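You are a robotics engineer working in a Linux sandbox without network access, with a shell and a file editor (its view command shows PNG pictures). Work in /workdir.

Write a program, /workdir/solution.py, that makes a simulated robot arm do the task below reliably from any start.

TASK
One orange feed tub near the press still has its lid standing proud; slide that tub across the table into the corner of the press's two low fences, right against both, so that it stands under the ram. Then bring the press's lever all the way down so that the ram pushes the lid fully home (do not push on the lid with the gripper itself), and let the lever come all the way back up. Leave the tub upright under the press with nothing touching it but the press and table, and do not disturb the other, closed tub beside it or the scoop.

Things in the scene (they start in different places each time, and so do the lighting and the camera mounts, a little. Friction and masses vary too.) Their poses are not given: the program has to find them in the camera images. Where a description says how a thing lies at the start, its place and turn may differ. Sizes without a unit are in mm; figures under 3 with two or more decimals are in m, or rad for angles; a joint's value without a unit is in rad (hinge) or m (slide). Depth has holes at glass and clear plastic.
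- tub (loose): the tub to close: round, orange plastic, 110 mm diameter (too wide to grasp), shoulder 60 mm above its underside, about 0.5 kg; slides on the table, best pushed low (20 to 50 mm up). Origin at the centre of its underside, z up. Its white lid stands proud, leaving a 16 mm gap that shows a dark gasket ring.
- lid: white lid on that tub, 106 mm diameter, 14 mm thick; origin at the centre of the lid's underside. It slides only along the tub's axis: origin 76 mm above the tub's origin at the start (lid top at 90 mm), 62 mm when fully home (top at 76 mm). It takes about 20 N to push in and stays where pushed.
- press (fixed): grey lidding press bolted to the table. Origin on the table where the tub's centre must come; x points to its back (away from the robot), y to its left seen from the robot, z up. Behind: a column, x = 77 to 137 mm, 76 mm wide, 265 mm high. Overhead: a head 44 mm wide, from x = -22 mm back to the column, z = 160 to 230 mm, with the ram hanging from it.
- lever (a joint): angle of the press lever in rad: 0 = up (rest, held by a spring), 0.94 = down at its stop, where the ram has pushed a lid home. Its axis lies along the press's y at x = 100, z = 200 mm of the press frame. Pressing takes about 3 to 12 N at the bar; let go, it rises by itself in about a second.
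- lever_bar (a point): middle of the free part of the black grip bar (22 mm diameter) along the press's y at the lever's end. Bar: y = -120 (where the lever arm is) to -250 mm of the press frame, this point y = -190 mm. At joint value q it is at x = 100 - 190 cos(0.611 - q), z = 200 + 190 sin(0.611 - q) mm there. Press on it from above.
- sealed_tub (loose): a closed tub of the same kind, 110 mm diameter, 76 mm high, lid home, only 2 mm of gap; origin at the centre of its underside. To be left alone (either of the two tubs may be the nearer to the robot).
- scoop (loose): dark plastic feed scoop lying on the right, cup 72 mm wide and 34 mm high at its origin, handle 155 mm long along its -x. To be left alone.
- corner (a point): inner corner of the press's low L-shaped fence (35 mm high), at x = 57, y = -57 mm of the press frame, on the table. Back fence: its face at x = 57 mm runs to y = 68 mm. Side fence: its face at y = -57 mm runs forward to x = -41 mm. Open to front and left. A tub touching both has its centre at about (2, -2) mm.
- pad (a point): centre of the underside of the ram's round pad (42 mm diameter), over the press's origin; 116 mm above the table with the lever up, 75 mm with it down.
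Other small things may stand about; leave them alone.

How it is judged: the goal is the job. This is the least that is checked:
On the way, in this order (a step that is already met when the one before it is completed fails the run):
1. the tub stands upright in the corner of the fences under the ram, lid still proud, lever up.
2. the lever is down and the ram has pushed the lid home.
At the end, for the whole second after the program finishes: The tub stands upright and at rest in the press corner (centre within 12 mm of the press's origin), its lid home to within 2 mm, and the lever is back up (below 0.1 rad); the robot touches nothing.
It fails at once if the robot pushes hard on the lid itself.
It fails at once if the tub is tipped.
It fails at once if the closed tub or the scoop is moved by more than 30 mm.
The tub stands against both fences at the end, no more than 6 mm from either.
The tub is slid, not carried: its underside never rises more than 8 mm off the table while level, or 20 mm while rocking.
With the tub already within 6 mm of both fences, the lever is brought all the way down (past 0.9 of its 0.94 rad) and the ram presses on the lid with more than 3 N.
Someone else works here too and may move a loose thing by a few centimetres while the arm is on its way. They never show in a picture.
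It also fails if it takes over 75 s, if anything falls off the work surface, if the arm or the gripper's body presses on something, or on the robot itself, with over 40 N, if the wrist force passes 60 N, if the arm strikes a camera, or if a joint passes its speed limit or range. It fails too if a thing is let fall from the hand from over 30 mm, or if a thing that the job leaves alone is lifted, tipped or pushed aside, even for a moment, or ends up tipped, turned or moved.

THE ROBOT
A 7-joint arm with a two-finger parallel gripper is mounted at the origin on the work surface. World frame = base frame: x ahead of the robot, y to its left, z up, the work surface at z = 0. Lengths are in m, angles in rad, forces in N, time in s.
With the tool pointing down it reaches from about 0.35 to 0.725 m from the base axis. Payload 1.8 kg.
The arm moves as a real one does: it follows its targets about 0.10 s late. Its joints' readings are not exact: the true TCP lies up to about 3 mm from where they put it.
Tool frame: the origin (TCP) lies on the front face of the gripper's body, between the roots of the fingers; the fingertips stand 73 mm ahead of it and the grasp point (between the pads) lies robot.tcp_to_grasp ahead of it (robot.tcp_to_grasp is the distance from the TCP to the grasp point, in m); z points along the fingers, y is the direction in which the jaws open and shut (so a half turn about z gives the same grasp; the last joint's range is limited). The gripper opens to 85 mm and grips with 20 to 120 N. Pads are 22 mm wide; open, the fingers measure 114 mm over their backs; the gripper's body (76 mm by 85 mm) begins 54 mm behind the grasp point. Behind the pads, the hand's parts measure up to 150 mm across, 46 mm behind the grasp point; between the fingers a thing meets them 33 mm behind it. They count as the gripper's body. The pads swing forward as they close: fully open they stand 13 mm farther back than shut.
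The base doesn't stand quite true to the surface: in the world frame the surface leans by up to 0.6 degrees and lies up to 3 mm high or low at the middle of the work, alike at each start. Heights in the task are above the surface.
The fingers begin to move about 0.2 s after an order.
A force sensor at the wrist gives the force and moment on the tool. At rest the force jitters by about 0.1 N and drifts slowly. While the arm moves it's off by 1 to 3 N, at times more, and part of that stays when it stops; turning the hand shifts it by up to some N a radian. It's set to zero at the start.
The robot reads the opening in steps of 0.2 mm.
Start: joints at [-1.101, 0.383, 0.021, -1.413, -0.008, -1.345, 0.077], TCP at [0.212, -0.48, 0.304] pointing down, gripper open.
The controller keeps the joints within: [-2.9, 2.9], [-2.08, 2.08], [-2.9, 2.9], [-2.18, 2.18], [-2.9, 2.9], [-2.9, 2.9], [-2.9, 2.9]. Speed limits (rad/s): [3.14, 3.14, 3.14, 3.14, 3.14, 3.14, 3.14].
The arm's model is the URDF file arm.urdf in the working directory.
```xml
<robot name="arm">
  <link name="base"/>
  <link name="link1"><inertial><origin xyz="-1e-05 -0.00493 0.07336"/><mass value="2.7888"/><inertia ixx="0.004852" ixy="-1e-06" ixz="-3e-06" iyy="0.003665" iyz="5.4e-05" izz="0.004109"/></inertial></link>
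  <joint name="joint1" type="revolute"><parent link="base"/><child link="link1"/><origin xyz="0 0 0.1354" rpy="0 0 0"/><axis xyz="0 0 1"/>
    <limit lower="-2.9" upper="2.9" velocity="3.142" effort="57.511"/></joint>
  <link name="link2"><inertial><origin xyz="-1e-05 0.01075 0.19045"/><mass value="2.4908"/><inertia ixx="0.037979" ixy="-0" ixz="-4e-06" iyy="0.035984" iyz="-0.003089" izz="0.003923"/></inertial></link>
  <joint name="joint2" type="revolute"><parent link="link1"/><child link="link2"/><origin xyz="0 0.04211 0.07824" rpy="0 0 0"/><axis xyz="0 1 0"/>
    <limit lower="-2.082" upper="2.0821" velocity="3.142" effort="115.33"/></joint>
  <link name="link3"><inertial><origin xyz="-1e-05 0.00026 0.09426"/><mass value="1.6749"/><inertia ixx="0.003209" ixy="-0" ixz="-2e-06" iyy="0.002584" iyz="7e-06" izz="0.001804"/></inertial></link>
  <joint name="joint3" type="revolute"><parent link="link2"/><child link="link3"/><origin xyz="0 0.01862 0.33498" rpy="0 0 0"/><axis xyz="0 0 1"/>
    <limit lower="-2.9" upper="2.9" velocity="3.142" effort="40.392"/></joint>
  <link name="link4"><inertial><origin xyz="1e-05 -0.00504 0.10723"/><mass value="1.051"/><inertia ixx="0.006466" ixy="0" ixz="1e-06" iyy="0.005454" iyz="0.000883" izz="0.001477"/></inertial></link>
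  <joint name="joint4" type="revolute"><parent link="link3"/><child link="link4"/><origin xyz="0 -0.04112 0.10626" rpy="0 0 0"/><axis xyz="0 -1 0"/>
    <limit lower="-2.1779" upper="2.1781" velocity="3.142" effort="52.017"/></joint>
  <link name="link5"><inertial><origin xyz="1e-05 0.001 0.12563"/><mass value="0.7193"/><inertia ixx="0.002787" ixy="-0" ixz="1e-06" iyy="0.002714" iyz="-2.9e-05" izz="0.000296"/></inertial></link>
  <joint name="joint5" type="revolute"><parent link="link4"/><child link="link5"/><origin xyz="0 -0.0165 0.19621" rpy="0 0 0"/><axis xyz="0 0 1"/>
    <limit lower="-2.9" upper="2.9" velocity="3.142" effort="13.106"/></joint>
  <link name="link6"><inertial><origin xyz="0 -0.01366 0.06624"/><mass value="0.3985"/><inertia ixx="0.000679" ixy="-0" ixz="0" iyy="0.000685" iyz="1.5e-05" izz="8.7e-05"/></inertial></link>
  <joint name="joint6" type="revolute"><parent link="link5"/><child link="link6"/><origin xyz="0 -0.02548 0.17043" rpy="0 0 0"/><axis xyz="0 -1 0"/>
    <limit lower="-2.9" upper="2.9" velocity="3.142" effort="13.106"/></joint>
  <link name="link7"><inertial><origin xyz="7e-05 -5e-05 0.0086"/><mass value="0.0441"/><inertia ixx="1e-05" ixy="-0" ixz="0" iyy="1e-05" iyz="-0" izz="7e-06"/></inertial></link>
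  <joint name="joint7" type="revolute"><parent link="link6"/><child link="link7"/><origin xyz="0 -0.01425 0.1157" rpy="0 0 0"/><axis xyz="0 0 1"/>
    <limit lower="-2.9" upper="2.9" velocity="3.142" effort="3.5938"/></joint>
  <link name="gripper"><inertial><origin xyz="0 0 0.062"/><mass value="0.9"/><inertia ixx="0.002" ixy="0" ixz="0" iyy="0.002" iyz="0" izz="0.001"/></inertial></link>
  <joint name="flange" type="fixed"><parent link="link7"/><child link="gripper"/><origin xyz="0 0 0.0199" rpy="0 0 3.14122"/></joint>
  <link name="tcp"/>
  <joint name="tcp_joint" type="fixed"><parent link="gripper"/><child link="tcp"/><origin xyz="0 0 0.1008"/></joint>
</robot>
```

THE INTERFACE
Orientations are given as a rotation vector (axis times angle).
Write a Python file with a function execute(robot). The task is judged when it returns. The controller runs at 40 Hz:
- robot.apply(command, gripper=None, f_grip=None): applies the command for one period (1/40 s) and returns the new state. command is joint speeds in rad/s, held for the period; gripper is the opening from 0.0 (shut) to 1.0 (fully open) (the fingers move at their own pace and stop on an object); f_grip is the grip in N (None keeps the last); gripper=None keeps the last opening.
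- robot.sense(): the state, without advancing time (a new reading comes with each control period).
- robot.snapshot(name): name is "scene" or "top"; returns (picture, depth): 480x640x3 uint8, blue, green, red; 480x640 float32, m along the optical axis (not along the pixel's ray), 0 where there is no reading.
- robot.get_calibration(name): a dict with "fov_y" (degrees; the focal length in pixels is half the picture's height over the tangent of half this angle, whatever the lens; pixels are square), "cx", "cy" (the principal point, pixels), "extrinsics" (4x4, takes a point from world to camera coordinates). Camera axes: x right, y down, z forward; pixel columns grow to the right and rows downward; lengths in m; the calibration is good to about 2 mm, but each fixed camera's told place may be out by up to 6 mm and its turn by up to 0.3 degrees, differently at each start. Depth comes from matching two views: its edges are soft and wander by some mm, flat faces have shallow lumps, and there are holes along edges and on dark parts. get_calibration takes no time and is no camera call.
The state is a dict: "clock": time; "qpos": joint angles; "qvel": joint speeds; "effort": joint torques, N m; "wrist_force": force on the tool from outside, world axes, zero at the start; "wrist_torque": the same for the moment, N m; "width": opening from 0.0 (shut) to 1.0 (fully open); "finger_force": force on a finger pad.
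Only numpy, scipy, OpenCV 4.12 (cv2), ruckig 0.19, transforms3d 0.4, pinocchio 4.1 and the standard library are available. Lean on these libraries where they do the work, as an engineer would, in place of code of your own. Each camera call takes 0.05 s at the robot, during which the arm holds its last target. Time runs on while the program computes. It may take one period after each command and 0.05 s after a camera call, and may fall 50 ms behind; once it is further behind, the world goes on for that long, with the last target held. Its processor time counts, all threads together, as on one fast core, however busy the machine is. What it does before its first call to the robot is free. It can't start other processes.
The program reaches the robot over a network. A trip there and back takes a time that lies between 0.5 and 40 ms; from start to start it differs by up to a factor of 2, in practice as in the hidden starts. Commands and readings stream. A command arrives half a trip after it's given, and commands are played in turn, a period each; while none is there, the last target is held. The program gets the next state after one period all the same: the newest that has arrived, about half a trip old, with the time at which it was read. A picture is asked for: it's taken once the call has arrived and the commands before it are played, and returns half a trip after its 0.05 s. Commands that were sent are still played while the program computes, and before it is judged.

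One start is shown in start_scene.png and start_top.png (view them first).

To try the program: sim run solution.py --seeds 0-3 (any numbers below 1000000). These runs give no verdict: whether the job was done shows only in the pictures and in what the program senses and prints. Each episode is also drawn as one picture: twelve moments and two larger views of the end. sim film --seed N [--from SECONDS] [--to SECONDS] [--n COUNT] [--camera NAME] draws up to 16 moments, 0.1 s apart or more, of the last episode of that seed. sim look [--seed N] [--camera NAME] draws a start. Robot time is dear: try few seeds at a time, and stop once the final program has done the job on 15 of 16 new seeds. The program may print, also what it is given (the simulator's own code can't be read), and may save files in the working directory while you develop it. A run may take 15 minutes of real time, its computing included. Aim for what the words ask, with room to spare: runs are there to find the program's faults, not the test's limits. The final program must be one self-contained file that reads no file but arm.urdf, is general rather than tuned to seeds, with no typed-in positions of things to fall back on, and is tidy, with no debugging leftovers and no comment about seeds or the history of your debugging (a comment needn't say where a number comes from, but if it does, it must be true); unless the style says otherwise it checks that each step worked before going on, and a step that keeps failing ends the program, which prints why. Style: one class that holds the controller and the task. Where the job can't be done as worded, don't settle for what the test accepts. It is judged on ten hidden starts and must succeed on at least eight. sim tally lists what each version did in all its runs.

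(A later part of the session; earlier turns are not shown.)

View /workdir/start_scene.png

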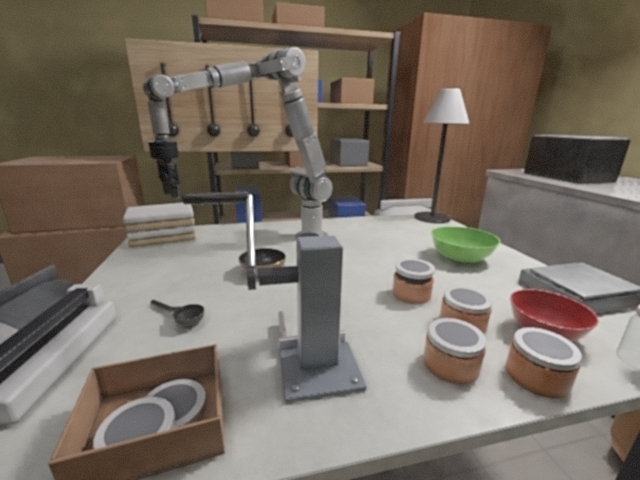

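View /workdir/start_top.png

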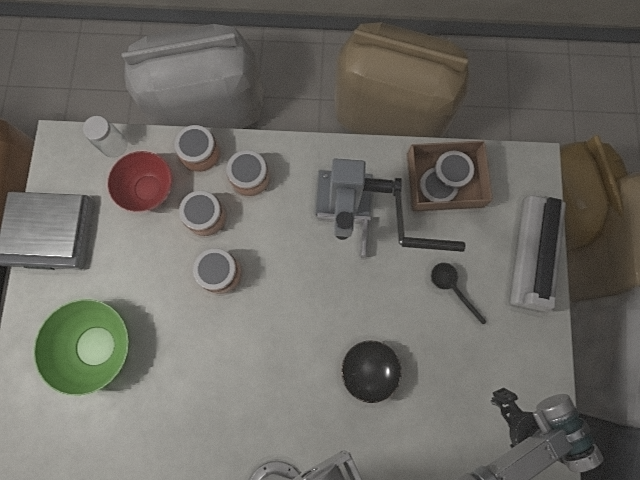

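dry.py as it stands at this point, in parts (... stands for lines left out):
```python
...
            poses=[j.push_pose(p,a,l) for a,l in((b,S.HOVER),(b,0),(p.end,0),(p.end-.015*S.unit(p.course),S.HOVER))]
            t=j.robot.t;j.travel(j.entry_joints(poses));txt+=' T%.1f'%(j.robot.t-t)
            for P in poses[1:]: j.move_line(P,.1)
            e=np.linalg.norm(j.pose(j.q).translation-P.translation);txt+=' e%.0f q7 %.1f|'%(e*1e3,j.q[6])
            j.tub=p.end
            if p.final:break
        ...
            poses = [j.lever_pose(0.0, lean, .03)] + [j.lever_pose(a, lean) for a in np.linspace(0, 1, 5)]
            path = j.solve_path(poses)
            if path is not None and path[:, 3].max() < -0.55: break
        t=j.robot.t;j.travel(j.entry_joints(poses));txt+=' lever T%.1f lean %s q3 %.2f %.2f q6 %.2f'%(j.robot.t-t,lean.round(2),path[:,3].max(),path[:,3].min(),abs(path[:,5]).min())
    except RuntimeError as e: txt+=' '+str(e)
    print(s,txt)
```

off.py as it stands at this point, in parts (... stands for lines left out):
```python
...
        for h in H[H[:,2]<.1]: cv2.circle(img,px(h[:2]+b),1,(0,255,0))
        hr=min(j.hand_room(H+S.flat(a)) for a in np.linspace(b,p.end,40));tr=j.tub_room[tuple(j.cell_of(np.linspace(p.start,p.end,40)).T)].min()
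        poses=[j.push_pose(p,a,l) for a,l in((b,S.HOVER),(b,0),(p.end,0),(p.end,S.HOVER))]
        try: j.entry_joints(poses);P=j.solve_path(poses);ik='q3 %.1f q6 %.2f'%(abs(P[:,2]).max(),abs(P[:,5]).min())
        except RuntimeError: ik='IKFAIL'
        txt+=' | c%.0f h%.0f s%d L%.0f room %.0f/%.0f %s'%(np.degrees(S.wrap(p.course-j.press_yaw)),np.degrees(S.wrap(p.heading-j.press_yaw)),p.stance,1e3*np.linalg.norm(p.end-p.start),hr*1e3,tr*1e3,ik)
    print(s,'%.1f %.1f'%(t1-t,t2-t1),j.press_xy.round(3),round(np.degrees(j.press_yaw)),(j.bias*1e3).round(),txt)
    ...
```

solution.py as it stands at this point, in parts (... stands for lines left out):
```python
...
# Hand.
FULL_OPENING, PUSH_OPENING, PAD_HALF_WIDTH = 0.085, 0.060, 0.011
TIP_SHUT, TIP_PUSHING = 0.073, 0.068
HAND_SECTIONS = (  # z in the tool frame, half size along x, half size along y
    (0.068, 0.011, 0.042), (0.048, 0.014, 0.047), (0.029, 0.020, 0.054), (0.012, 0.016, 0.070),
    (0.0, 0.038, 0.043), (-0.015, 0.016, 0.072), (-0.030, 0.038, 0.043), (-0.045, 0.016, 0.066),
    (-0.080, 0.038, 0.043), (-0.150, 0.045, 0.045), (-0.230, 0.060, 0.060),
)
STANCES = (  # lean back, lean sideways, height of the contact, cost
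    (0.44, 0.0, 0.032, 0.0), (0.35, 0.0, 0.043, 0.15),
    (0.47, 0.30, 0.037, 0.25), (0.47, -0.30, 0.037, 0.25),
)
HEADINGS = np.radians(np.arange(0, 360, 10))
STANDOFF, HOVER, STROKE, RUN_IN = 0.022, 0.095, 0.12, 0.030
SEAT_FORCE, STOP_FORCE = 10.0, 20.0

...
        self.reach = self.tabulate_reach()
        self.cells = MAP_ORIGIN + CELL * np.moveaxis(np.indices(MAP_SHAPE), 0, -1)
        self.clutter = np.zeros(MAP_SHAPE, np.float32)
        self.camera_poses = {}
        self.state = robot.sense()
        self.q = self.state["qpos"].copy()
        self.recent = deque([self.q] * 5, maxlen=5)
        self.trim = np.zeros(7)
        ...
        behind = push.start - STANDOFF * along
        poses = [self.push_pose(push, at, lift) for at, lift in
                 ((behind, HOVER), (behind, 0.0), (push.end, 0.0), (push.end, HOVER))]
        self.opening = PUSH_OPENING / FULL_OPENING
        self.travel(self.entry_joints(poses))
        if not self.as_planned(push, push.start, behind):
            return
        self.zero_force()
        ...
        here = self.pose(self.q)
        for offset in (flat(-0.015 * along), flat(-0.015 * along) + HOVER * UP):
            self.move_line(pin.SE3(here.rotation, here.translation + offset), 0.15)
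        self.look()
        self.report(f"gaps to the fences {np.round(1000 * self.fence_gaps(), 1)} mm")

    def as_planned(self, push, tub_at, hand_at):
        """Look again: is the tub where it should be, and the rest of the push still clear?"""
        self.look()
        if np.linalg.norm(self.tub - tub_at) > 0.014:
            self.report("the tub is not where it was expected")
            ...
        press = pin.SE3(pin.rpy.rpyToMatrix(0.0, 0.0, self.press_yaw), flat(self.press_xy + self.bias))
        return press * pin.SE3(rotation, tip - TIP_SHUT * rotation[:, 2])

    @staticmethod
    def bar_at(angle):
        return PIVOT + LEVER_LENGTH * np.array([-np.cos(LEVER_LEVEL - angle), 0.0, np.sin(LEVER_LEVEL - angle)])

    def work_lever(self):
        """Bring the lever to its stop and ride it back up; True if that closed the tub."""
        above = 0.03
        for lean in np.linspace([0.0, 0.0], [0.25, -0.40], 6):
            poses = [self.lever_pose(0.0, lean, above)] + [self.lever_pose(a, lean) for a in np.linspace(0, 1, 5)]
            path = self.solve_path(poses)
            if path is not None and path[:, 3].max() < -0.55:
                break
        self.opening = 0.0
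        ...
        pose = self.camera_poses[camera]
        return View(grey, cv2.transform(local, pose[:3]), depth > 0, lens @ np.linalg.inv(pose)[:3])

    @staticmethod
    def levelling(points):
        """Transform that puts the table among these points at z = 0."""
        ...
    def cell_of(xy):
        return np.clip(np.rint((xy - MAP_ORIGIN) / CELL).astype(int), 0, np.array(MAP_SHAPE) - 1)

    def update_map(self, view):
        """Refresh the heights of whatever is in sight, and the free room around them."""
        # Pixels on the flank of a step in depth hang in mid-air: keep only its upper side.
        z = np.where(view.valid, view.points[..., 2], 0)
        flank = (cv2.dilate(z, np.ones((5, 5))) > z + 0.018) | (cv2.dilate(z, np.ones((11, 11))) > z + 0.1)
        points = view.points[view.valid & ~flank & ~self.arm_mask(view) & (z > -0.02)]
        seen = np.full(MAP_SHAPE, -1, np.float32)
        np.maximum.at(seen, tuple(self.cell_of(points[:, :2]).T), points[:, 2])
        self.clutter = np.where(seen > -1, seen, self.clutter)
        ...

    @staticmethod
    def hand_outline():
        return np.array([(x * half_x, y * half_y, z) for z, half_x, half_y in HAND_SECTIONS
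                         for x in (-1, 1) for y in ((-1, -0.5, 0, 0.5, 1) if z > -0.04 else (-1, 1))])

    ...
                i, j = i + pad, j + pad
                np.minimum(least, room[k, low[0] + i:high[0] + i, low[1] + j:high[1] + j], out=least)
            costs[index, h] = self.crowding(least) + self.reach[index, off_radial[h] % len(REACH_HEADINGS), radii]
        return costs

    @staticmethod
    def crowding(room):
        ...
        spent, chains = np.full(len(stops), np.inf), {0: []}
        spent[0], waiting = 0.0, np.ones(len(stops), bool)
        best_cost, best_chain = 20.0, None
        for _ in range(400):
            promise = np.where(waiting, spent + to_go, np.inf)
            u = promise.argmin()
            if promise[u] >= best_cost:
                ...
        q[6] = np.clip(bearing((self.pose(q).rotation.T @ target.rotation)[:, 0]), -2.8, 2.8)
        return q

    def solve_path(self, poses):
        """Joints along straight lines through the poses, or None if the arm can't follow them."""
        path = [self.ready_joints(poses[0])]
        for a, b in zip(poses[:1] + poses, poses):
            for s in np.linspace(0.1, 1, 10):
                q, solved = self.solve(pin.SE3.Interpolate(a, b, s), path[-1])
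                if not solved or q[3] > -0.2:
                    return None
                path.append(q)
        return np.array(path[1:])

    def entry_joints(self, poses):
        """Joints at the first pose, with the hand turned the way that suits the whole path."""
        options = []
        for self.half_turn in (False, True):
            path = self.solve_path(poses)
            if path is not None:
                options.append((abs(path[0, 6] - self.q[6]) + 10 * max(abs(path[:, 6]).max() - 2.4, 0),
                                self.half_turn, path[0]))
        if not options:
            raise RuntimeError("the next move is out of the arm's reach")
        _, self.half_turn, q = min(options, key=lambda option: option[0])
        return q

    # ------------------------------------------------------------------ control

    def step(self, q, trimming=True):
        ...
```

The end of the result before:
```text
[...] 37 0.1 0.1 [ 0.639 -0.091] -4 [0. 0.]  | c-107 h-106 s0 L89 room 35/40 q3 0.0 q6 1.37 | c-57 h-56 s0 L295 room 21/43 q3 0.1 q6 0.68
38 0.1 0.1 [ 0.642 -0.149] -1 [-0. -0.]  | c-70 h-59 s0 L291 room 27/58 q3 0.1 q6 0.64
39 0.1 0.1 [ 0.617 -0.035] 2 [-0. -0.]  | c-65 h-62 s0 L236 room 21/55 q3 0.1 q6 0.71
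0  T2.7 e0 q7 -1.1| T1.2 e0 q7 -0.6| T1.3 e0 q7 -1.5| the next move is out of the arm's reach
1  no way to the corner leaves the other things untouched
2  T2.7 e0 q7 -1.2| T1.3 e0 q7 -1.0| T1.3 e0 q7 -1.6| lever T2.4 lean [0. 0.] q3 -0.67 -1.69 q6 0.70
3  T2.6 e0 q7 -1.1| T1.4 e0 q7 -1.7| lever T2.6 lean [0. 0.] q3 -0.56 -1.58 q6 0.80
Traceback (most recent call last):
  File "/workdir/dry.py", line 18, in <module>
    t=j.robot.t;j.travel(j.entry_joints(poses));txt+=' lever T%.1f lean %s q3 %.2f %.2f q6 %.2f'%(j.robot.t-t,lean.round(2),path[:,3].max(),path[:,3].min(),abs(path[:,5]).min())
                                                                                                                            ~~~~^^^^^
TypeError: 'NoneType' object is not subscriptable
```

```bash
cd /workdir; cat > a5.py <<'E'
from off import *
np.set_printoptions(precision=0,suppress=True,linewidth=220)
for s in (2,13):
    j=job(s);p=j.plan()[0];st=j.stance(p.heading,p.stance);H=j.hand@st.rotation.T+st.translation+S.flat(p.start-S.STANDOFF*S.unit(p.course))
    r=np.array([j.hand_room(h[None]) for h in H])
    for i in np.argsort(r)[:5]: print(s,j.hand[i]*1e3,(H[i]-S.flat(j.tub))*1e3,r[i])
    c=j.cell_of(j.tub);print(j.clutter[c[0]-4,c[1]+12:c[1]+60]*1e3)
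    if s==2:
        v=j.capture('scene',3);P=v.points[v.valid];m=np.linalg.norm(P[:,:2]-j.tub-[-.03,.17],axis=1)<.1;print('scene rim',np.percentile(P[m,2],[80,90,97,99.5])*1e3)
j=job(6);print(j.to_press(j.tub))
seat=j.from_press(S.SEAT)
for k in range(4):
  for hd in(0,-10,-20,-30,-40):
    st=j.stance(np.radians(hd),k);H=j.hand@st.rotation.T+st.translation
    o=[]
    for back in(0,.03,.06,.09):
        c=seat-back*S.unit(np.radians(hd));o.append((round(1e3*j.hand_room(H+S.flat(c))),float(j.reach[k,int(round((np.radians(hd)-S.bearing(c))/S.REACH_HEADINGS[1]))%72,int(round((np.linalg.norm(c)-.3)/.01))])))
    print(k,hd,o)
E
python3 a5.py
```

```text
2 [-14. -24.  48.] [  9. 101.  53.] 0.0070710676
2 [-14.   0.  48.] [-14.  97.  53.] 0.008602325
2 [-11. -21.  68.] [ 8. 91. 35.] 0.010984499
2 [-14. -47.  48.] [ 32. 105.  53.] 0.0139999995
2 [-11.  21.  68.] [-33.  84.  35.] 0.015
[ 0.  0.  0.  0.  0.  0.  0.  0. 46. 46. 33. 26. 25. 18.  0.  0.  0.  0.  0.  0.  0.  0.  0.  0.  0.  0.  0.  0.  0.  0.  0. 16. 22. 28. 32. 38. 45. 61. 63. 58.  0. 47.  0.  0.  0.  0. 32. 44.]
scene rim [45. 57. 64. 67.]
13 [-14. -47.  48.] [ 33. 105.  53.] 0.0070710676
13 [-14. -24.  48.] [ 10. 101.  53.] 0.008602325
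13 [-11. -21.  68.] [ 9. 91. 35.] 0.01
13 [-11.   0.  68.] [-12.  88.  35.] 0.01
13 [-11. -42.  68.] [30. 95. 35.] 0.010984499
[ 0.  0.  0.  0.  0.  0.  0.  0. 47. 37. 29. 23. 18. 15.  0.  0.  0.  0.  0.  0.  0.  0.  0.  0.  0.  0.  0.  0.  0.  0.  0.  0. 16. 21. 25. 30. 37. 45. 61. 62.  0. 55.  0.  0.  0. 39. 44. 50.]
[-0.  0.]
0 0 [(18, 0.0), (35, 0.0), (35, 0.0), (35, inf)]
0 -10 [(20, 0.0), (27, 0.0), (35, 0.0), (35, inf)]
0 -20 [(5, 0.0), (5, 0.0), (16, 0.0), (27, inf)]
0 -30 [(0, 0.0), (0, 0.0), (0, 0.0), (0, 0.0)]
0 -40 [(0, 0.0), (0, 0.0), (0, 0.0), (0, 0.0)]
1 0 [(20, 0.0), (35, 0.0), (35, 0.0), (35, 0.0)]
1 -10 [(16, 0.0), (33, 0.0), (35, 0.0), (35, 0.0)]
1 -20 [(14, 0.0), (15, 0.0), (22, 0.0), (28, 0.0)]
1 -30 [(10, 0.0), (0, 0.0), (5, 0.0), (7, 0.0)]
1 -40 [(7, 0.0), (0, 0.0), (0, 0.0), (0, 0.0)]
2 0 [(18, 0.0), (35, 0.0), (35, 0.0), (35, 0.0)]
2 -10 [(21, 0.0), (35, 0.0), (35, 0.0), (35, inf)]
2 -20 [(18, 0.0), (27, 0.0), (29, inf), (35, inf)]
2 -30 [(15, 0.0), (10, 0.0), (7, inf), (11, inf)]
2 -40 [(11, 0.0), (0, 0.0), (0, 0.0), (0, inf)]
3 0 [(19, 0.0), (27, 0.0), (35, inf), (35, inf)]
3 -10 [(7, 0.0), (7, 0.0), (21, inf), (35, inf)]
3 -20 [(0, 0.0), (0, 0.0), (0, 0.0), (11, inf)]
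3 -30 [(0, 0.0), (0, 0.0), (0, 0.0), (0, 0.0)]
3 -40 [(0, 0.0), (0, 0.0), (0, 0.0), (0, 0.0)]
```

```bash
cd /workdir; cat > a6.py <<'E'
from off import *
o=[]
for s in (2,13,11,28):
    j=job(s);v=j.capture('top',3);im=j.robot.d['top'][0][0]
    g=j.tub+np.moveaxis(np.mgrid[.2:-.25:-.001,.33:-.1:-.001],0,-1)
    a=j.sample(v,im,g,.068);c=j.cell_of(g);h=j.clutter[c[...,0],c[...,1]]
    for t,col in((.001,(0,255,255)),(.055,(255,0,0))):
        m=(h>t).astype('u1');a[cv2.morphologyEx(m,cv2.MORPH_GRADIENT,np.ones((2,2)))>0]=col
    o.append(cv2.resize(a,None,fx=1.6,fy=1.6))
cv2.imwrite('pics/m.png',np.vstack([np.hstack(o[:2]),np.hstack(o[2:])]))
E
python3 a6.py
```

View /workdir/pics/m.png

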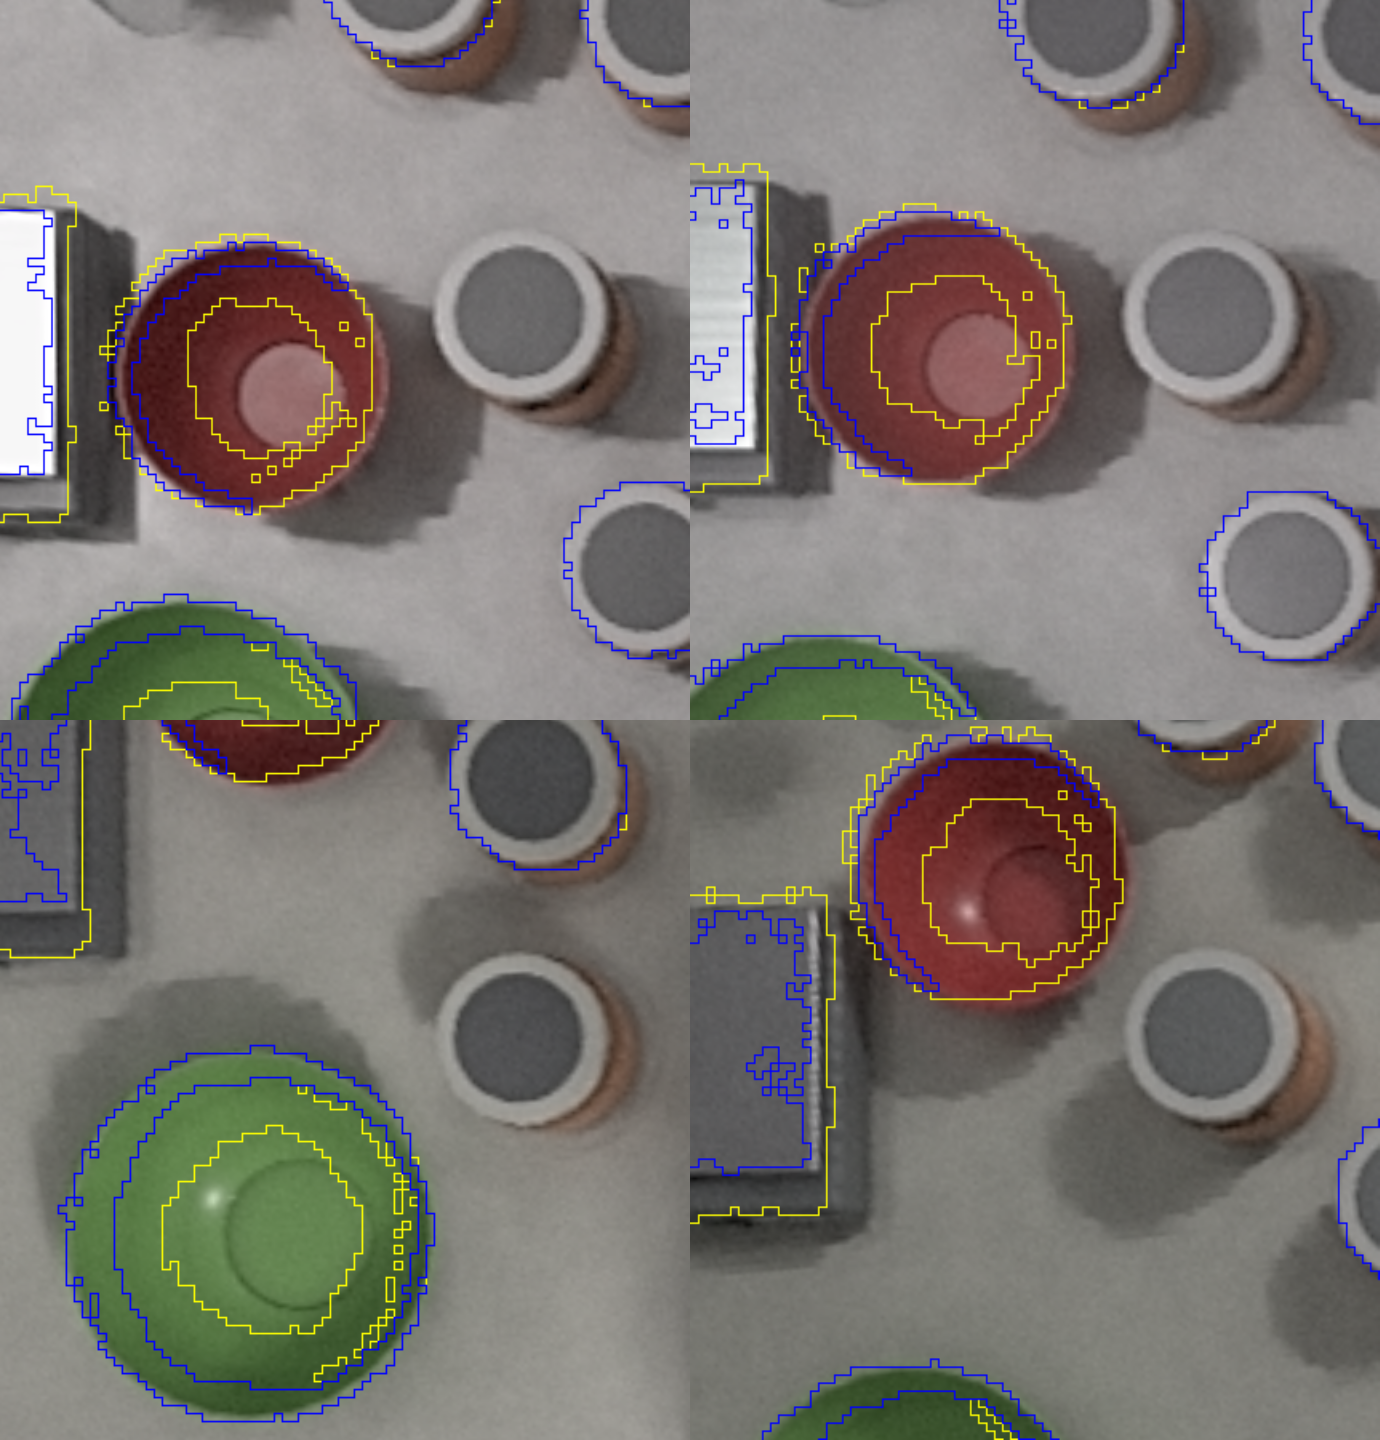

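```bash
cd /workdir; cat > ed.py <<'E'
s=open('solution.py').read()
def rep(a,b):
    global s
    assert s.count(a)==1,(a,s.count(a)); s=s.replace(a,b)
def between(a,b,new):
    global s
    i=s.index(a);j=s.index(b,i);s=s[:i]+new+s[j:]
def save(): open('solution.py','w').write(s)
E
python3 - <<'E'
from ed import *
between("        # Pixels on the flank","        seen = np.full(MAP_SHAPE",'''        points = self.upper_surfaces(view)
''')
rep("    def update_map(self, view):",'''    def upper_surfaces(self, view):
        """Points on top of the table and of what stands on it, with the faults of the depth put right."""
        # Pixels on the flank of a step hang in mid-air: keep only its upper side.
        z = np.where(view.valid, view.points[..., 2], 0)
        below_top = cv2.dilate(z, np.ones((5, 5))) - z
        kept = view.valid & (z > -0.02) & (below_top < 0.018) & (cv2.dilate(z, np.ones((11, 11))) < z + 0.1)
        kept &= ~self.arm_mask(view)
        # Thin rims read too low: lift them along their rays to the top of the thing they belong to.
        labels, count = ndimage.label(kept & (z > 0.03))
        tops = np.zeros(count + 1)
        np.maximum.at(tops, labels[labels > 0], z[labels > 0])
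        rim = (labels > 0) & (below_top < 0.005) & (cv2.morphologyEx(z, cv2.MORPH_TOPHAT, np.ones((9, 9))) > 0.012)
        rays = self.camera_poses["top"][:3, 3] - view.points[rim]
        lift = np.clip(tops[labels[rim]] - 0.002 - z[rim], 0.0, 0.025)
        return np.vstack([view.points[kept], view.points[rim] + rays * (lift / rays[:, 2])[:, None]])

    def update_map(self, view):''')
between("HAND_SECTIONS = (","STANCES",'''HAND_SECTIONS = (  # z in the tool frame, half size along x, inner and outer half size along y
    (0.068, 0.011, 0.030, 0.040), (0.048, 0.013, 0.030, 0.045), (0.029, 0.020, 0.020, 0.054),
    (0.012, 0.020, 0.0, 0.045), (0.012, 0.014, 0.058, 0.070), (0.0, 0.038, 0.0, 0.043),
    (-0.015, 0.016, 0.072, 0.072), (-0.025, 0.038, 0.0, 0.043), (-0.045, 0.016, 0.066, 0.066),
    (-0.060, 0.038, 0.0, 0.043), (-0.140, 0.045, 0.045, 0.045), (-0.230, 0.060, 0.060, 0.060),
)
''')
between("        return np.array([(x * half_x","    @staticmethod\n    def stance",'''        return np.unique([(x * half_x, side * y, z) for z, half_x, inner, outer in HAND_SECTIONS
                          for y in np.linspace(inner, outer, int(np.ceil((outer - inner) / 0.023)) + 1)
                          for x, side in product((-1, 1), (-1, 1))], axis=0)

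''')
between("    (0.44, 0.0, 0.032","HEADINGS",'''    (0.44, 0.0, 0.032, 0.0), (0.35, 0.0, 0.043, 0.15), (0.27, 0.0, 0.048, 0.5),
    (0.44, 0.30, 0.039, 0.25), (0.44, -0.30, 0.039, 0.25),
)
''')
rep("RUN_IN = 0.022,","RUN_IN = 0.017,")
rep("        for _ in range(400):\n","        while True:\n")
between("    def solve_path(self","    # ------------------------------------------------------------------ control",'''    def solve_path(self, poses):
        """Joints along straight lines through the poses, or None if the arm can't follow them."""
        path = [self.ready_joints(poses[0])]
        for a, b in zip(poses[:1] + poses, poses):
            for s in np.linspace(0.1, 1, 10):
                q, solved = self.solve(pin.SE3.Interpolate(a, b, s), path[-1])
                if not solved:
                    return None
                path.append(q)
        return np.array(path[1:])

    def entry_joints(self, poses, least_bend):
        """Joints at the first pose, the hand turned the way that suits the whole path; None if out of reach."""
        options = []
        for self.half_turn in (False, True):
            path = self.solve_path(poses)
            if path is not None and path[:, 3].max() < -least_bend:
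                options.append((abs(path[0, 6] - self.q[6]) + 10 * max(abs(path[:, 6]).max() - 2.4, 0),
                                self.half_turn, path[0]))
        if not options:
            return None
        _, self.half_turn, q = min(options, key=lambda option: option[0])
        return q

''')
between("            path = self.solve_path(poses)\n            if path is not None and path[:, 3].max() < -0.55","        self.look()\n        if self.fence_gaps().max() > SEAT",'''            entry = self.entry_joints(poses, 0.55)
            if entry is not None:
                break
        else:
            raise RuntimeError("the lever is out of the arm's reach")
        self.opening = 0.0
        self.travel(entry)
''')
rep("np.linspace([0.0, 0.0], [0.25, -0.40], 6)","np.linspace([0.0, 0.0], [0.30, -0.48], 7)")
rep("""        self.opening = PUSH_OPENING / FULL_OPENING
        self.travel(self.entry_joints(poses))
""","""        entry = self.entry_joints(poses, 0.15)
        if entry is None:
            self.barred.append((push.stance, round(push.heading / HEADINGS[1])))
            return
        self.barred.clear()
        self.opening = PUSH_OPENING / FULL_OPENING
        self.travel(entry)
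""")
rep("        self.camera_poses = {}\n","        self.camera_poses = {}\n        self.barred = []\n")
rep("        return costs\n","        for stance_and_heading in self.barred:\n            costs[stance_and_heading] = np.inf\n        return costs\n")
save()
E
sed -i 's/try: j.entry_joints(poses);/try: j.entry_joints(poses,.15)[0];/; s/except RuntimeError: ik/except TypeError: ik/' off.py
cat > dry.py <<'E'
from off import *
import sys
for s in range(40):
    j=job(s);txt=''
    try:
        for n in range(6):
            p=j.plan()[0];b=p.start-S.STANDOFF*S.unit(p.course)
            poses=[j.push_pose(p,a,l) for a,l in((b,S.HOVER),(b,0),(p.end,0),(p.end-.015*S.unit(p.course),S.HOVER))]
            t=j.robot.t;j.travel(j.entry_joints(poses,.15));txt+=' T%.1f'%(j.robot.t-t)
            for P in poses[1:]: j.move_line(P,.1)
            e=np.linalg.norm(j.pose(j.q).translation-P.translation);txt+=' e%.0f q7 %.1f|'%(e*1e3,j.q[6])
            j.tub=p.end
            if p.final:break
        for lean in np.linspace([0.0, 0.0], [0.30, -0.48], 7):
            poses = [j.lever_pose(0.0, lean, .03)] + [j.lever_pose(a, lean) for a in np.linspace(0, 1, 5)]
            en=j.entry_joints(poses,.55)
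            if en is not None: break
        path=j.solve_path(poses)
        t=j.robot.t;j.travel(en);txt+=' lever T%.1f lean %s q3 %.2f %.2f q6 %.2f'%(j.robot.t-t,lean.round(2),path[:,3].max(),path[:,3].min(),abs(path[:,5]).min())
    except RuntimeError as e: txt+=' '+str(e)
    print(s,txt)
E
export OMP_NUM_THREADS=1 OPENBLAS_NUM_THREADS=1; python3 off.py; python3 dry.py; python3 a6.py
```

View /workdir/pics/m.png

```text
reach 8.201022624969482
0 8.5 0.4 [ 0.625 -0.072] -6 [-4. -1.]  | c-84 h-84 s2 L328 room 22/20 q3 0.0 q6 1.05 | c-62 h-54 s0 L21 room 26/181 q3 0.1 q6 0.68
1 0.2 0.4 [0.598 0.017] 8 [ 3. -6.]  | c111 h102 s2 L71 room 7/29 q3 0.0 q6 1.11 | c146 h132 s1 L67 room 30/33 q3 0.1 q6 1.32 | c-132 h-118 s2 L270 room 23/19 q3 0.0 q6 1.01 | c-68 h-58 s4 L208 room 27/39 q3 0.1 q6 0.81 | c26 h22 s3 L108 room 22/30 q3 0.1 q6 0.74 | c-16 h-18 s2 L46 room 15/30 q3 0.1 q6 0.42
2 0.2 0.6 [ 0.61  -0.141] -6 [-6.  3.]  | c-21 h-14 s1 L41 room 14/40 q3 0.1 q6 0.71 | c-70 h-64 s1 L62 room 19/30 q3 0.0 q6 1.28 | c-107 h-94 s3 L309 room 33/30 q3 0.1 q6 0.75 | c-44 h-44 s0 L44 room 25/167 q3 0.1 q6 0.45
3 0.1 0.1 [ 0.594 -0.103] 7 [-0.  2.]  | c-105 h-117 s1 L286 room 25/38 q3 0.0 q6 1.16 | c-56 h-57 s0 L49 room 22/174 q3 0.1 q6 0.48
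4 0.2 0.1 [ 0.653 -0.03 ] 0 [-2. -2.]  | c-84 h-70 s1 L257 room 21/57 q3 0.1 q6 0.92
5 0.1 0.1 [ 0.62  -0.056] -2 [-0. -1.]  | c-66 h-58 s0 L194 room 26/47 q3 0.1 q6 0.69
6 0.2 0.6 [ 0.641 -0.057] 1 [ 2. -0.]  | c-134 h-121 s2 L133 room 14/26 q3 0.0 q6 1.11 | c-74 h-71 s0 L204 room 33/42 q3 0.1 q6 0.63 | c36 h49 s0 L75 room 35/29 q3 0.1 q6 0.67 | c-12 h-21 s2 L101 room 15/26 q3 0.1 q6 0.42
7 0.2 0.2 [ 0.643 -0.085] -13 [-3.  3.]  | c-90 h-77 s3 L281 room 19/41 q3 0.1 q6 0.71 | c-33 h-37 s0 L45 room 25/208 q3 0.1 q6 0.56
8 0.2 0.1 [ 0.605 -0.047] 2 [ 0. -0.]  | c-79 h-72 s3 L190 room 25/30 q3 0.2 q6 0.41
9 0.2 0.1 [ 0.622 -0.118] 4 [0. 0.]  | c-94 h-84 s0 L260 room 30/30 q3 0.1 q6 0.89 | c-56 h-54 s0 L121 room 29/182 q3 0.1 q6 0.50
10 0.2 0.5 [ 0.621 -0.096] -9 [-0. -0.]  | c-52 h-51 s1 L154 room 30/36 q3 0.0 q6 1.10 | c-103 h-91 s3 L242 room 31/76 q3 0.1 q6 0.83 | c-45 h-41 s0 L41 room 28/164 q3 0.1 q6 0.52
11 0.2 0.2 [ 0.605 -0.082] -11 [-0.  0.]  | c-95 h-109 s2 L107 room 21/35 q3 0.0 q6 1.16 | c-43 h-39 s0 L302 room 28/98 q3 0.1 q6 0.52
12 0.1 0.4 [0.597 0.032] -6 [-0. -0.]  | c-95 h-94 s1 L144 room 19/13 q3 0.0 q6 1.26 | c-84 h-84 s4 L36 room 15/22 q3 0.0 q6 1.55
13 0.2 0.3 [ 0.655 -0.049] 0 [-0.  0.]  | c-40 h-30 s1 L40 room 10/35 q3 0.1 q6 0.83 | c-94 h-80 s2 L270 room 21/45 q3 0.0 q6 1.05 | c-65 h-60 s0 L22 room 26/138 q3 0.1 q6 0.75
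14 0.2 0.1 [ 0.653 -0.059] 6 [-0. -0.]  | c-68 h-56 s0 L248 room 22/29 q3 0.1 q6 0.60
15 0.2 0.1 [ 0.635 -0.015] -11 [ 0. -0.]  | c-39 h-39 s0 L183 room 25/40 q3 0.1 q6 0.63
16 0.2 0.2 [ 0.631 -0.15 ] 5 [-0. -0.]  | c-121 h-115 s1 L169 room 30/32 q3 0.0 q6 1.16 | c-61 h-55 s0 L272 room 25/65 q3 0.1 q6 0.49
17 0.2 0.1 [ 0.629 -0.061] 3 [-0.  0.]  | c-55 h-53 s0 L284 room 25/85 q3 0.1 q6 0.57
18 0.2 0.3 [ 0.642 -0.007] -6 [-0.  0.]  | c-91 h-84 s3 L132 room 35/16 q3 0.1 q6 0.79 | c-22 h-34 s2 L171 room 16/32 q3 0.1 q6 0.59
19 0.2 0.1 [0.617 0.011] -4 [-0.  0.]  | c-96 h-96 s0 L86 room 35/45 q3 0.0 q6 1.30 | c-49 h-46 s0 L215 room 28/39 q3 0.1 q6 0.64
20 0.2 0.1 [ 0.617 -0.099] -4 [ 0. -0.]  | c-60 h-56 s0 L321 room 27/69 q3 0.1 q6 0.65
21 0.2 0.1 [ 0.668 -0.054] -8 [-0.  0.]  | c-57 h-52 s0 L319 room 22/54 q3 0.1 q6 0.77
22 0.2 0.1 [ 0.601 -0.101] 8 [ 0. -0.]  | c-101 h-98 s0 L262 room 35/45 q3 0.1 q6 0.99 | c-57 h-58 s0 L105 room 29/173 q3 0.1 q6 0.49
23 0.2 0.3 [ 0.658 -0.039] -5 [0. 0.]  | c-64 h-55 s2 L78 room 23/47 q3 0.0 q6 1.17 | c-108 h-95 s3 L195 room 35/44 q3 0.1 q6 0.94 | c-45 h-45 s0 L48 room 25/128 q3 0.1 q6 0.63
24 0.2 0.3 [ 0.637 -0.039] 5 [ 0. -0.]  | c-92 h-85 s1 L41 room 32/70 q3 0.0 q6 1.35 | c-118 h-105 s3 L195 room 35/73 q3 0.1 q6 0.90 | c-42 h-45 s0 L37 room 25/117 q3 0.1 q6 0.46
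25 0.1 0.3 [ 0.614 -0.143] 3 [ 0. -0.]  | c-106 h-93 s2 L327 room 30/29 q3 0.0 q6 0.98 | c-54 h-53 s0 L26 room 29/162 q3 0.1 q6 0.46
26 0.1 0.1 [ 0.598 -0.074] 3 [0. 0.]  | c-70 h-63 s0 L306 room 26/27 q3 0.1 q6 0.64
27 0.1 0.1 [ 0.662 -0.098] -6 [-0.  0.]  | c-77 h-64 s1 L310 room 11/42 q3 0.1 q6 0.89
28 0.1 0.3 [ 0.645 -0.067] -11 [-0. -0.]  | c-45 h-39 s1 L80 room 33/35 q3 0.0 q6 1.06 | c-83 h-69 s2 L306 room 16/26 q3 0.0 q6 1.01
29 0.2 0.1 [ 0.605 -0.011] 11 [-0. -0.]  | c-60 h-61 s0 L229 room 27/50 q3 0.1 q6 0.60
30 0.2 0.1 [ 0.614 -0.1  ] 0 [ 0. -0.]  | c-80 h-70 s3 L296 room 29/21 q3 0.2 q6 0.36
31 0.1 0.1 [ 0.608 -0.069] 3 [ 0. -0.]  | c-67 h-53 s0 L275 room 25/82 q3 0.1 q6 0.53
32 0.2 0.1 [ 0.588 -0.017] 2 [0. 0.]  | c-100 h-92 s0 L106 room 34/35 q3 0.1 q6 1.10 | c-54 h-52 s0 L179 room 29/50 q3 0.1 q6 0.57
33 0.2 0.4 [ 0.615 -0.09 ] -11 [0. 0.]  | c-38 h-29 s1 L117 room 27/31 q3 0.1 q6 0.88 | c-102 h-89 s3 L228 room 27/60 q3 0.1 q6 0.86 | c-64 h-59 s0 L54 room 26/127 q3 0.1 q6 0.78
34 0.1 0.1 [ 0.633 -0.021] 0 [-0. -0.]  | c-71 h-60 s0 L256 room 27/32 q3 0.1 q6 0.75
35 0.1 0.1 [ 0.608 -0.056] 5 [-0.  0.]  | c-87 h-85 s3 L218 room 35/36 q3 0.1 q6 0.58 | c-58 h-55 s0 L43 room 27/162 q3 0.1 q6 0.55
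36 0.1 0.2 [ 0.648 -0.043] 6 [0. 0.]  | c-97 h-96 s0 L214 room 25/40 q3 0.0 q6 1.14 | c-61 h-56 s0 L27 room 22/115 q3 0.1 q6 0.61
37 0.1 0.1 [ 0.639 -0.091] -4 [0. 0.]  | c-100 h-96 s0 L131 room 33/38 q3 0.0 q6 1.22 | c-52 h-46 s0 L257 room 25/60 q3 0.1 q6 0.55
38 0.1 0.1 [ 0.642 -0.149] -1 [-0. -0.]  | c-70 h-59 s0 L291 room 27/58 q3 0.1 q6 0.64
39 0.2 0.1 [ 0.617 -0.035] 2 [-0. -0.]  | c-65 h-52 s0 L236 room 25/55 q3 0.1 q6 0.58
0  T2.7 e0 q7 -1.3| T1.2 e0 q7 -1.5| lever T2.2 lean [0. 0.] q3 -0.77 -1.77 q6 0.64
1  T2.3 e0 q7 1.5| T1.3 e0 q7 1.1| T1.6 e0 q7 -0.5| T1.3 e0 q7 -1.6| T1.8 e0 q7 -1.1| T1.6 e0 q7 0.4| lever T2.1 lean [0. 0.] q3 -0.77 -1.74 q6 0.69
2  T2.5 e0 q7 1.1| T1.6 e0 q7 1.8| T1.1 e0 q7 2.4| T1.3 e0 q7 1.3| lever T2.5 lean [0. 0.] q3 -0.67 -1.69 q6 0.70
3  T2.6 e0 q7 -0.9| T1.5 e0 q7 -1.7| lever T2.6 lean [0. 0.] q3 -0.56 -1.58 q6 0.80
4  T2.6 e0 q7 -1.5| lever T2.0 lean [0. 0.] q3 -0.56 -1.67 q6 0.68
5  T2.6 e0 q7 -1.5| lever T2.2 lean [0. 0.] q3 -0.74 -1.74 q6 0.66
6  T2.4 e0 q7 -0.5| T1.3 e0 q7 -1.3| T1.6 e0 q7 -1.2| T1.6 e0 q7 0.5| lever T2.1 lean [ 0.05 -0.08] q3 -0.70 -1.72 q6 0.57
7  T2.6 e0 q7 -0.8| T1.2 e0 q7 -1.7| lever T2.3 lean [0. 0.] q3 -0.77 -1.80 q6 0.60
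8  T2.6 e0 q7 -1.1| lever T2.4 lean [0. 0.] q3 -0.75 -1.73 q6 0.69
9  T2.6 e0 q7 -1.1| T1.2 e0 q7 -1.8| lever T2.4 lean [ 0.05 -0.08] q3 -0.61 -1.63 q6 0.66
10  T2.7 e0 q7 -1.5| T1.3 e0 q7 -0.7| T1.3 e0 q7 -1.7| lever T2.3 lean [0. 0.] q3 -0.76 -1.77 q6 0.64
11  T2.5 e0 q7 -0.4| T1.5 e0 q7 -1.7| lever T2.2 lean [0. 0.] q3 -0.91 -1.86 q6 0.59
12  T2.7 e0 q7 -0.9| T1.1 e0 q7 -1.2| lever T1.9 lean [0. 0.] q3 -1.03 -1.96 q6 0.55
13  T2.6 e0 q7 1.3| T1.6 e0 q7 1.7| T1.1 e0 q7 1.6| lever T2.3 lean [ 0.05 -0.08] q3 -0.67 -1.71 q6 0.57
14  T2.5 e0 q7 -1.7| lever T2.2 lean [ 0.1  -0.16] q3 -0.73 -1.70 q6 0.49
15  T2.6 e0 q7 -1.6| lever T2.3 lean [0. 0.] q3 -0.89 -1.88 q6 0.56
16  T2.6 e0 q7 -0.7| T1.5 e0 q7 -1.8| lever T2.3 lean [ 0.1  -0.16] q3 -0.65 -1.62 q6 0.57
17  T2.6 e0 q7 -1.7| lever T2.4 lean [0. 0.] q3 -0.56 -1.64 q6 0.73
18  T2.7 e0 q7 -0.5| T1.4 e0 q7 -2.1| lever T2.2 lean [0. 0.] q3 -0.78 -1.80 q6 0.60
19  T2.7 e0 q7 -0.7| T1.4 e0 q7 -1.6| lever T2.2 lean [0. 0.] q3 -0.90 -1.87 q6 0.58
20  T2.6 e0 q7 -1.6| lever T2.3 lean [0. 0.] q3 -0.67 -1.70 q6 0.69
21  T2.6 e0 q7 -1.6| lever T2.2 lean [0. 0.] q3 -0.58 -1.70 q6 0.64
22  T2.6 e0 q7 -1.0| T1.3 e0 q7 -1.7| lever T2.3 lean [ 0.05 -0.08] q3 -0.70 -1.65 q6 0.67
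23  T2.6 e0 q7 -1.5| T1.3 e0 q7 -0.7| T1.3 e0 q7 -1.7| lever T2.2 lean [0. 0.] q3 -0.61 -1.71 q6 0.65
24  T2.7 e0 q7 -1.2| T1.0 e0 q7 -0.7| T1.4 e0 q7 -1.8| lever T2.3 lean [ 0.05 -0.08] q3 -0.70 -1.70 q6 0.60
25  T2.6 e0 q7 -1.4| T1.3 e0 q7 -1.8| lever T2.4 lean [ 0.05 -0.08] q3 -0.60 -1.61 q6 0.67
26  T2.6 e0 q7 -1.5| lever T2.5 lean [0. 0.] q3 -0.70 -1.69 q6 0.73
27  T2.6 e0 q7 -1.6| lever T2.0 lean [ 0.05 -0.08] q3 -0.63 -1.70 q6 0.56
28  T2.7 e0 q7 -1.5| T1.3 e0 q7 -1.5| lever T1.9 lean [0. 0.] q3 -0.75 -1.79 q6 0.60
29  T2.6 e0 q7 -1.6| lever T2.4 lean [0. 0.] q3 -0.65 -1.65 q6 0.75
30  T2.6 e0 q7 -1.2| lever T2.5 lean [0. 0.] q3 -0.60 -1.65 q6 0.73
31  T2.6 e0 q7 -1.7| lever T2.4 lean [0. 0.] q3 -0.67 -1.68 q6 0.72
32  T2.6 e0 q7 -0.8| T1.3 e0 q7 -1.6| lever T2.3 lean [0. 0.] q3 -0.88 -1.81 q6 0.65
33  T2.6 e0 q7 1.4| T1.9 e0 q7 -0.7| T1.0 e0 q7 -1.4| lever T2.0 lean [0. 0.] q3 -0.84 -1.83 q6 0.61
34  T2.7 e0 q7 -1.5| lever T2.1 lean [0. 0.] q3 -0.68 -1.72 q6 0.67
35  T2.7 e0 q7 -0.9| T1.1 e0 q7 -1.6| lever T2.4 lean [0. 0.] q3 -0.65 -1.67 q6 0.73
36  T2.6 e0 q7 -1.1| T1.4 e0 q7 -1.7| lever T2.3 lean [ 0.05 -0.08] q3 -0.60 -1.65 q6 0.62
37  T2.6 e0 q7 -0.7| T1.4 e0 q7 -1.7| lever T2.4 lean [0. 0.] q3 -0.57 -1.66 q6 0.69
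38  T2.4 e0 q7 -1.7| lever T2.2 lean [ 0.1  -0.16] q3 -0.70 -1.68 q6 0.51
39  T2.6 e0 q7 -1.6| lever T2.4 lean [0. 0.] q3 -0.71 -1.72 q6 0.69
```

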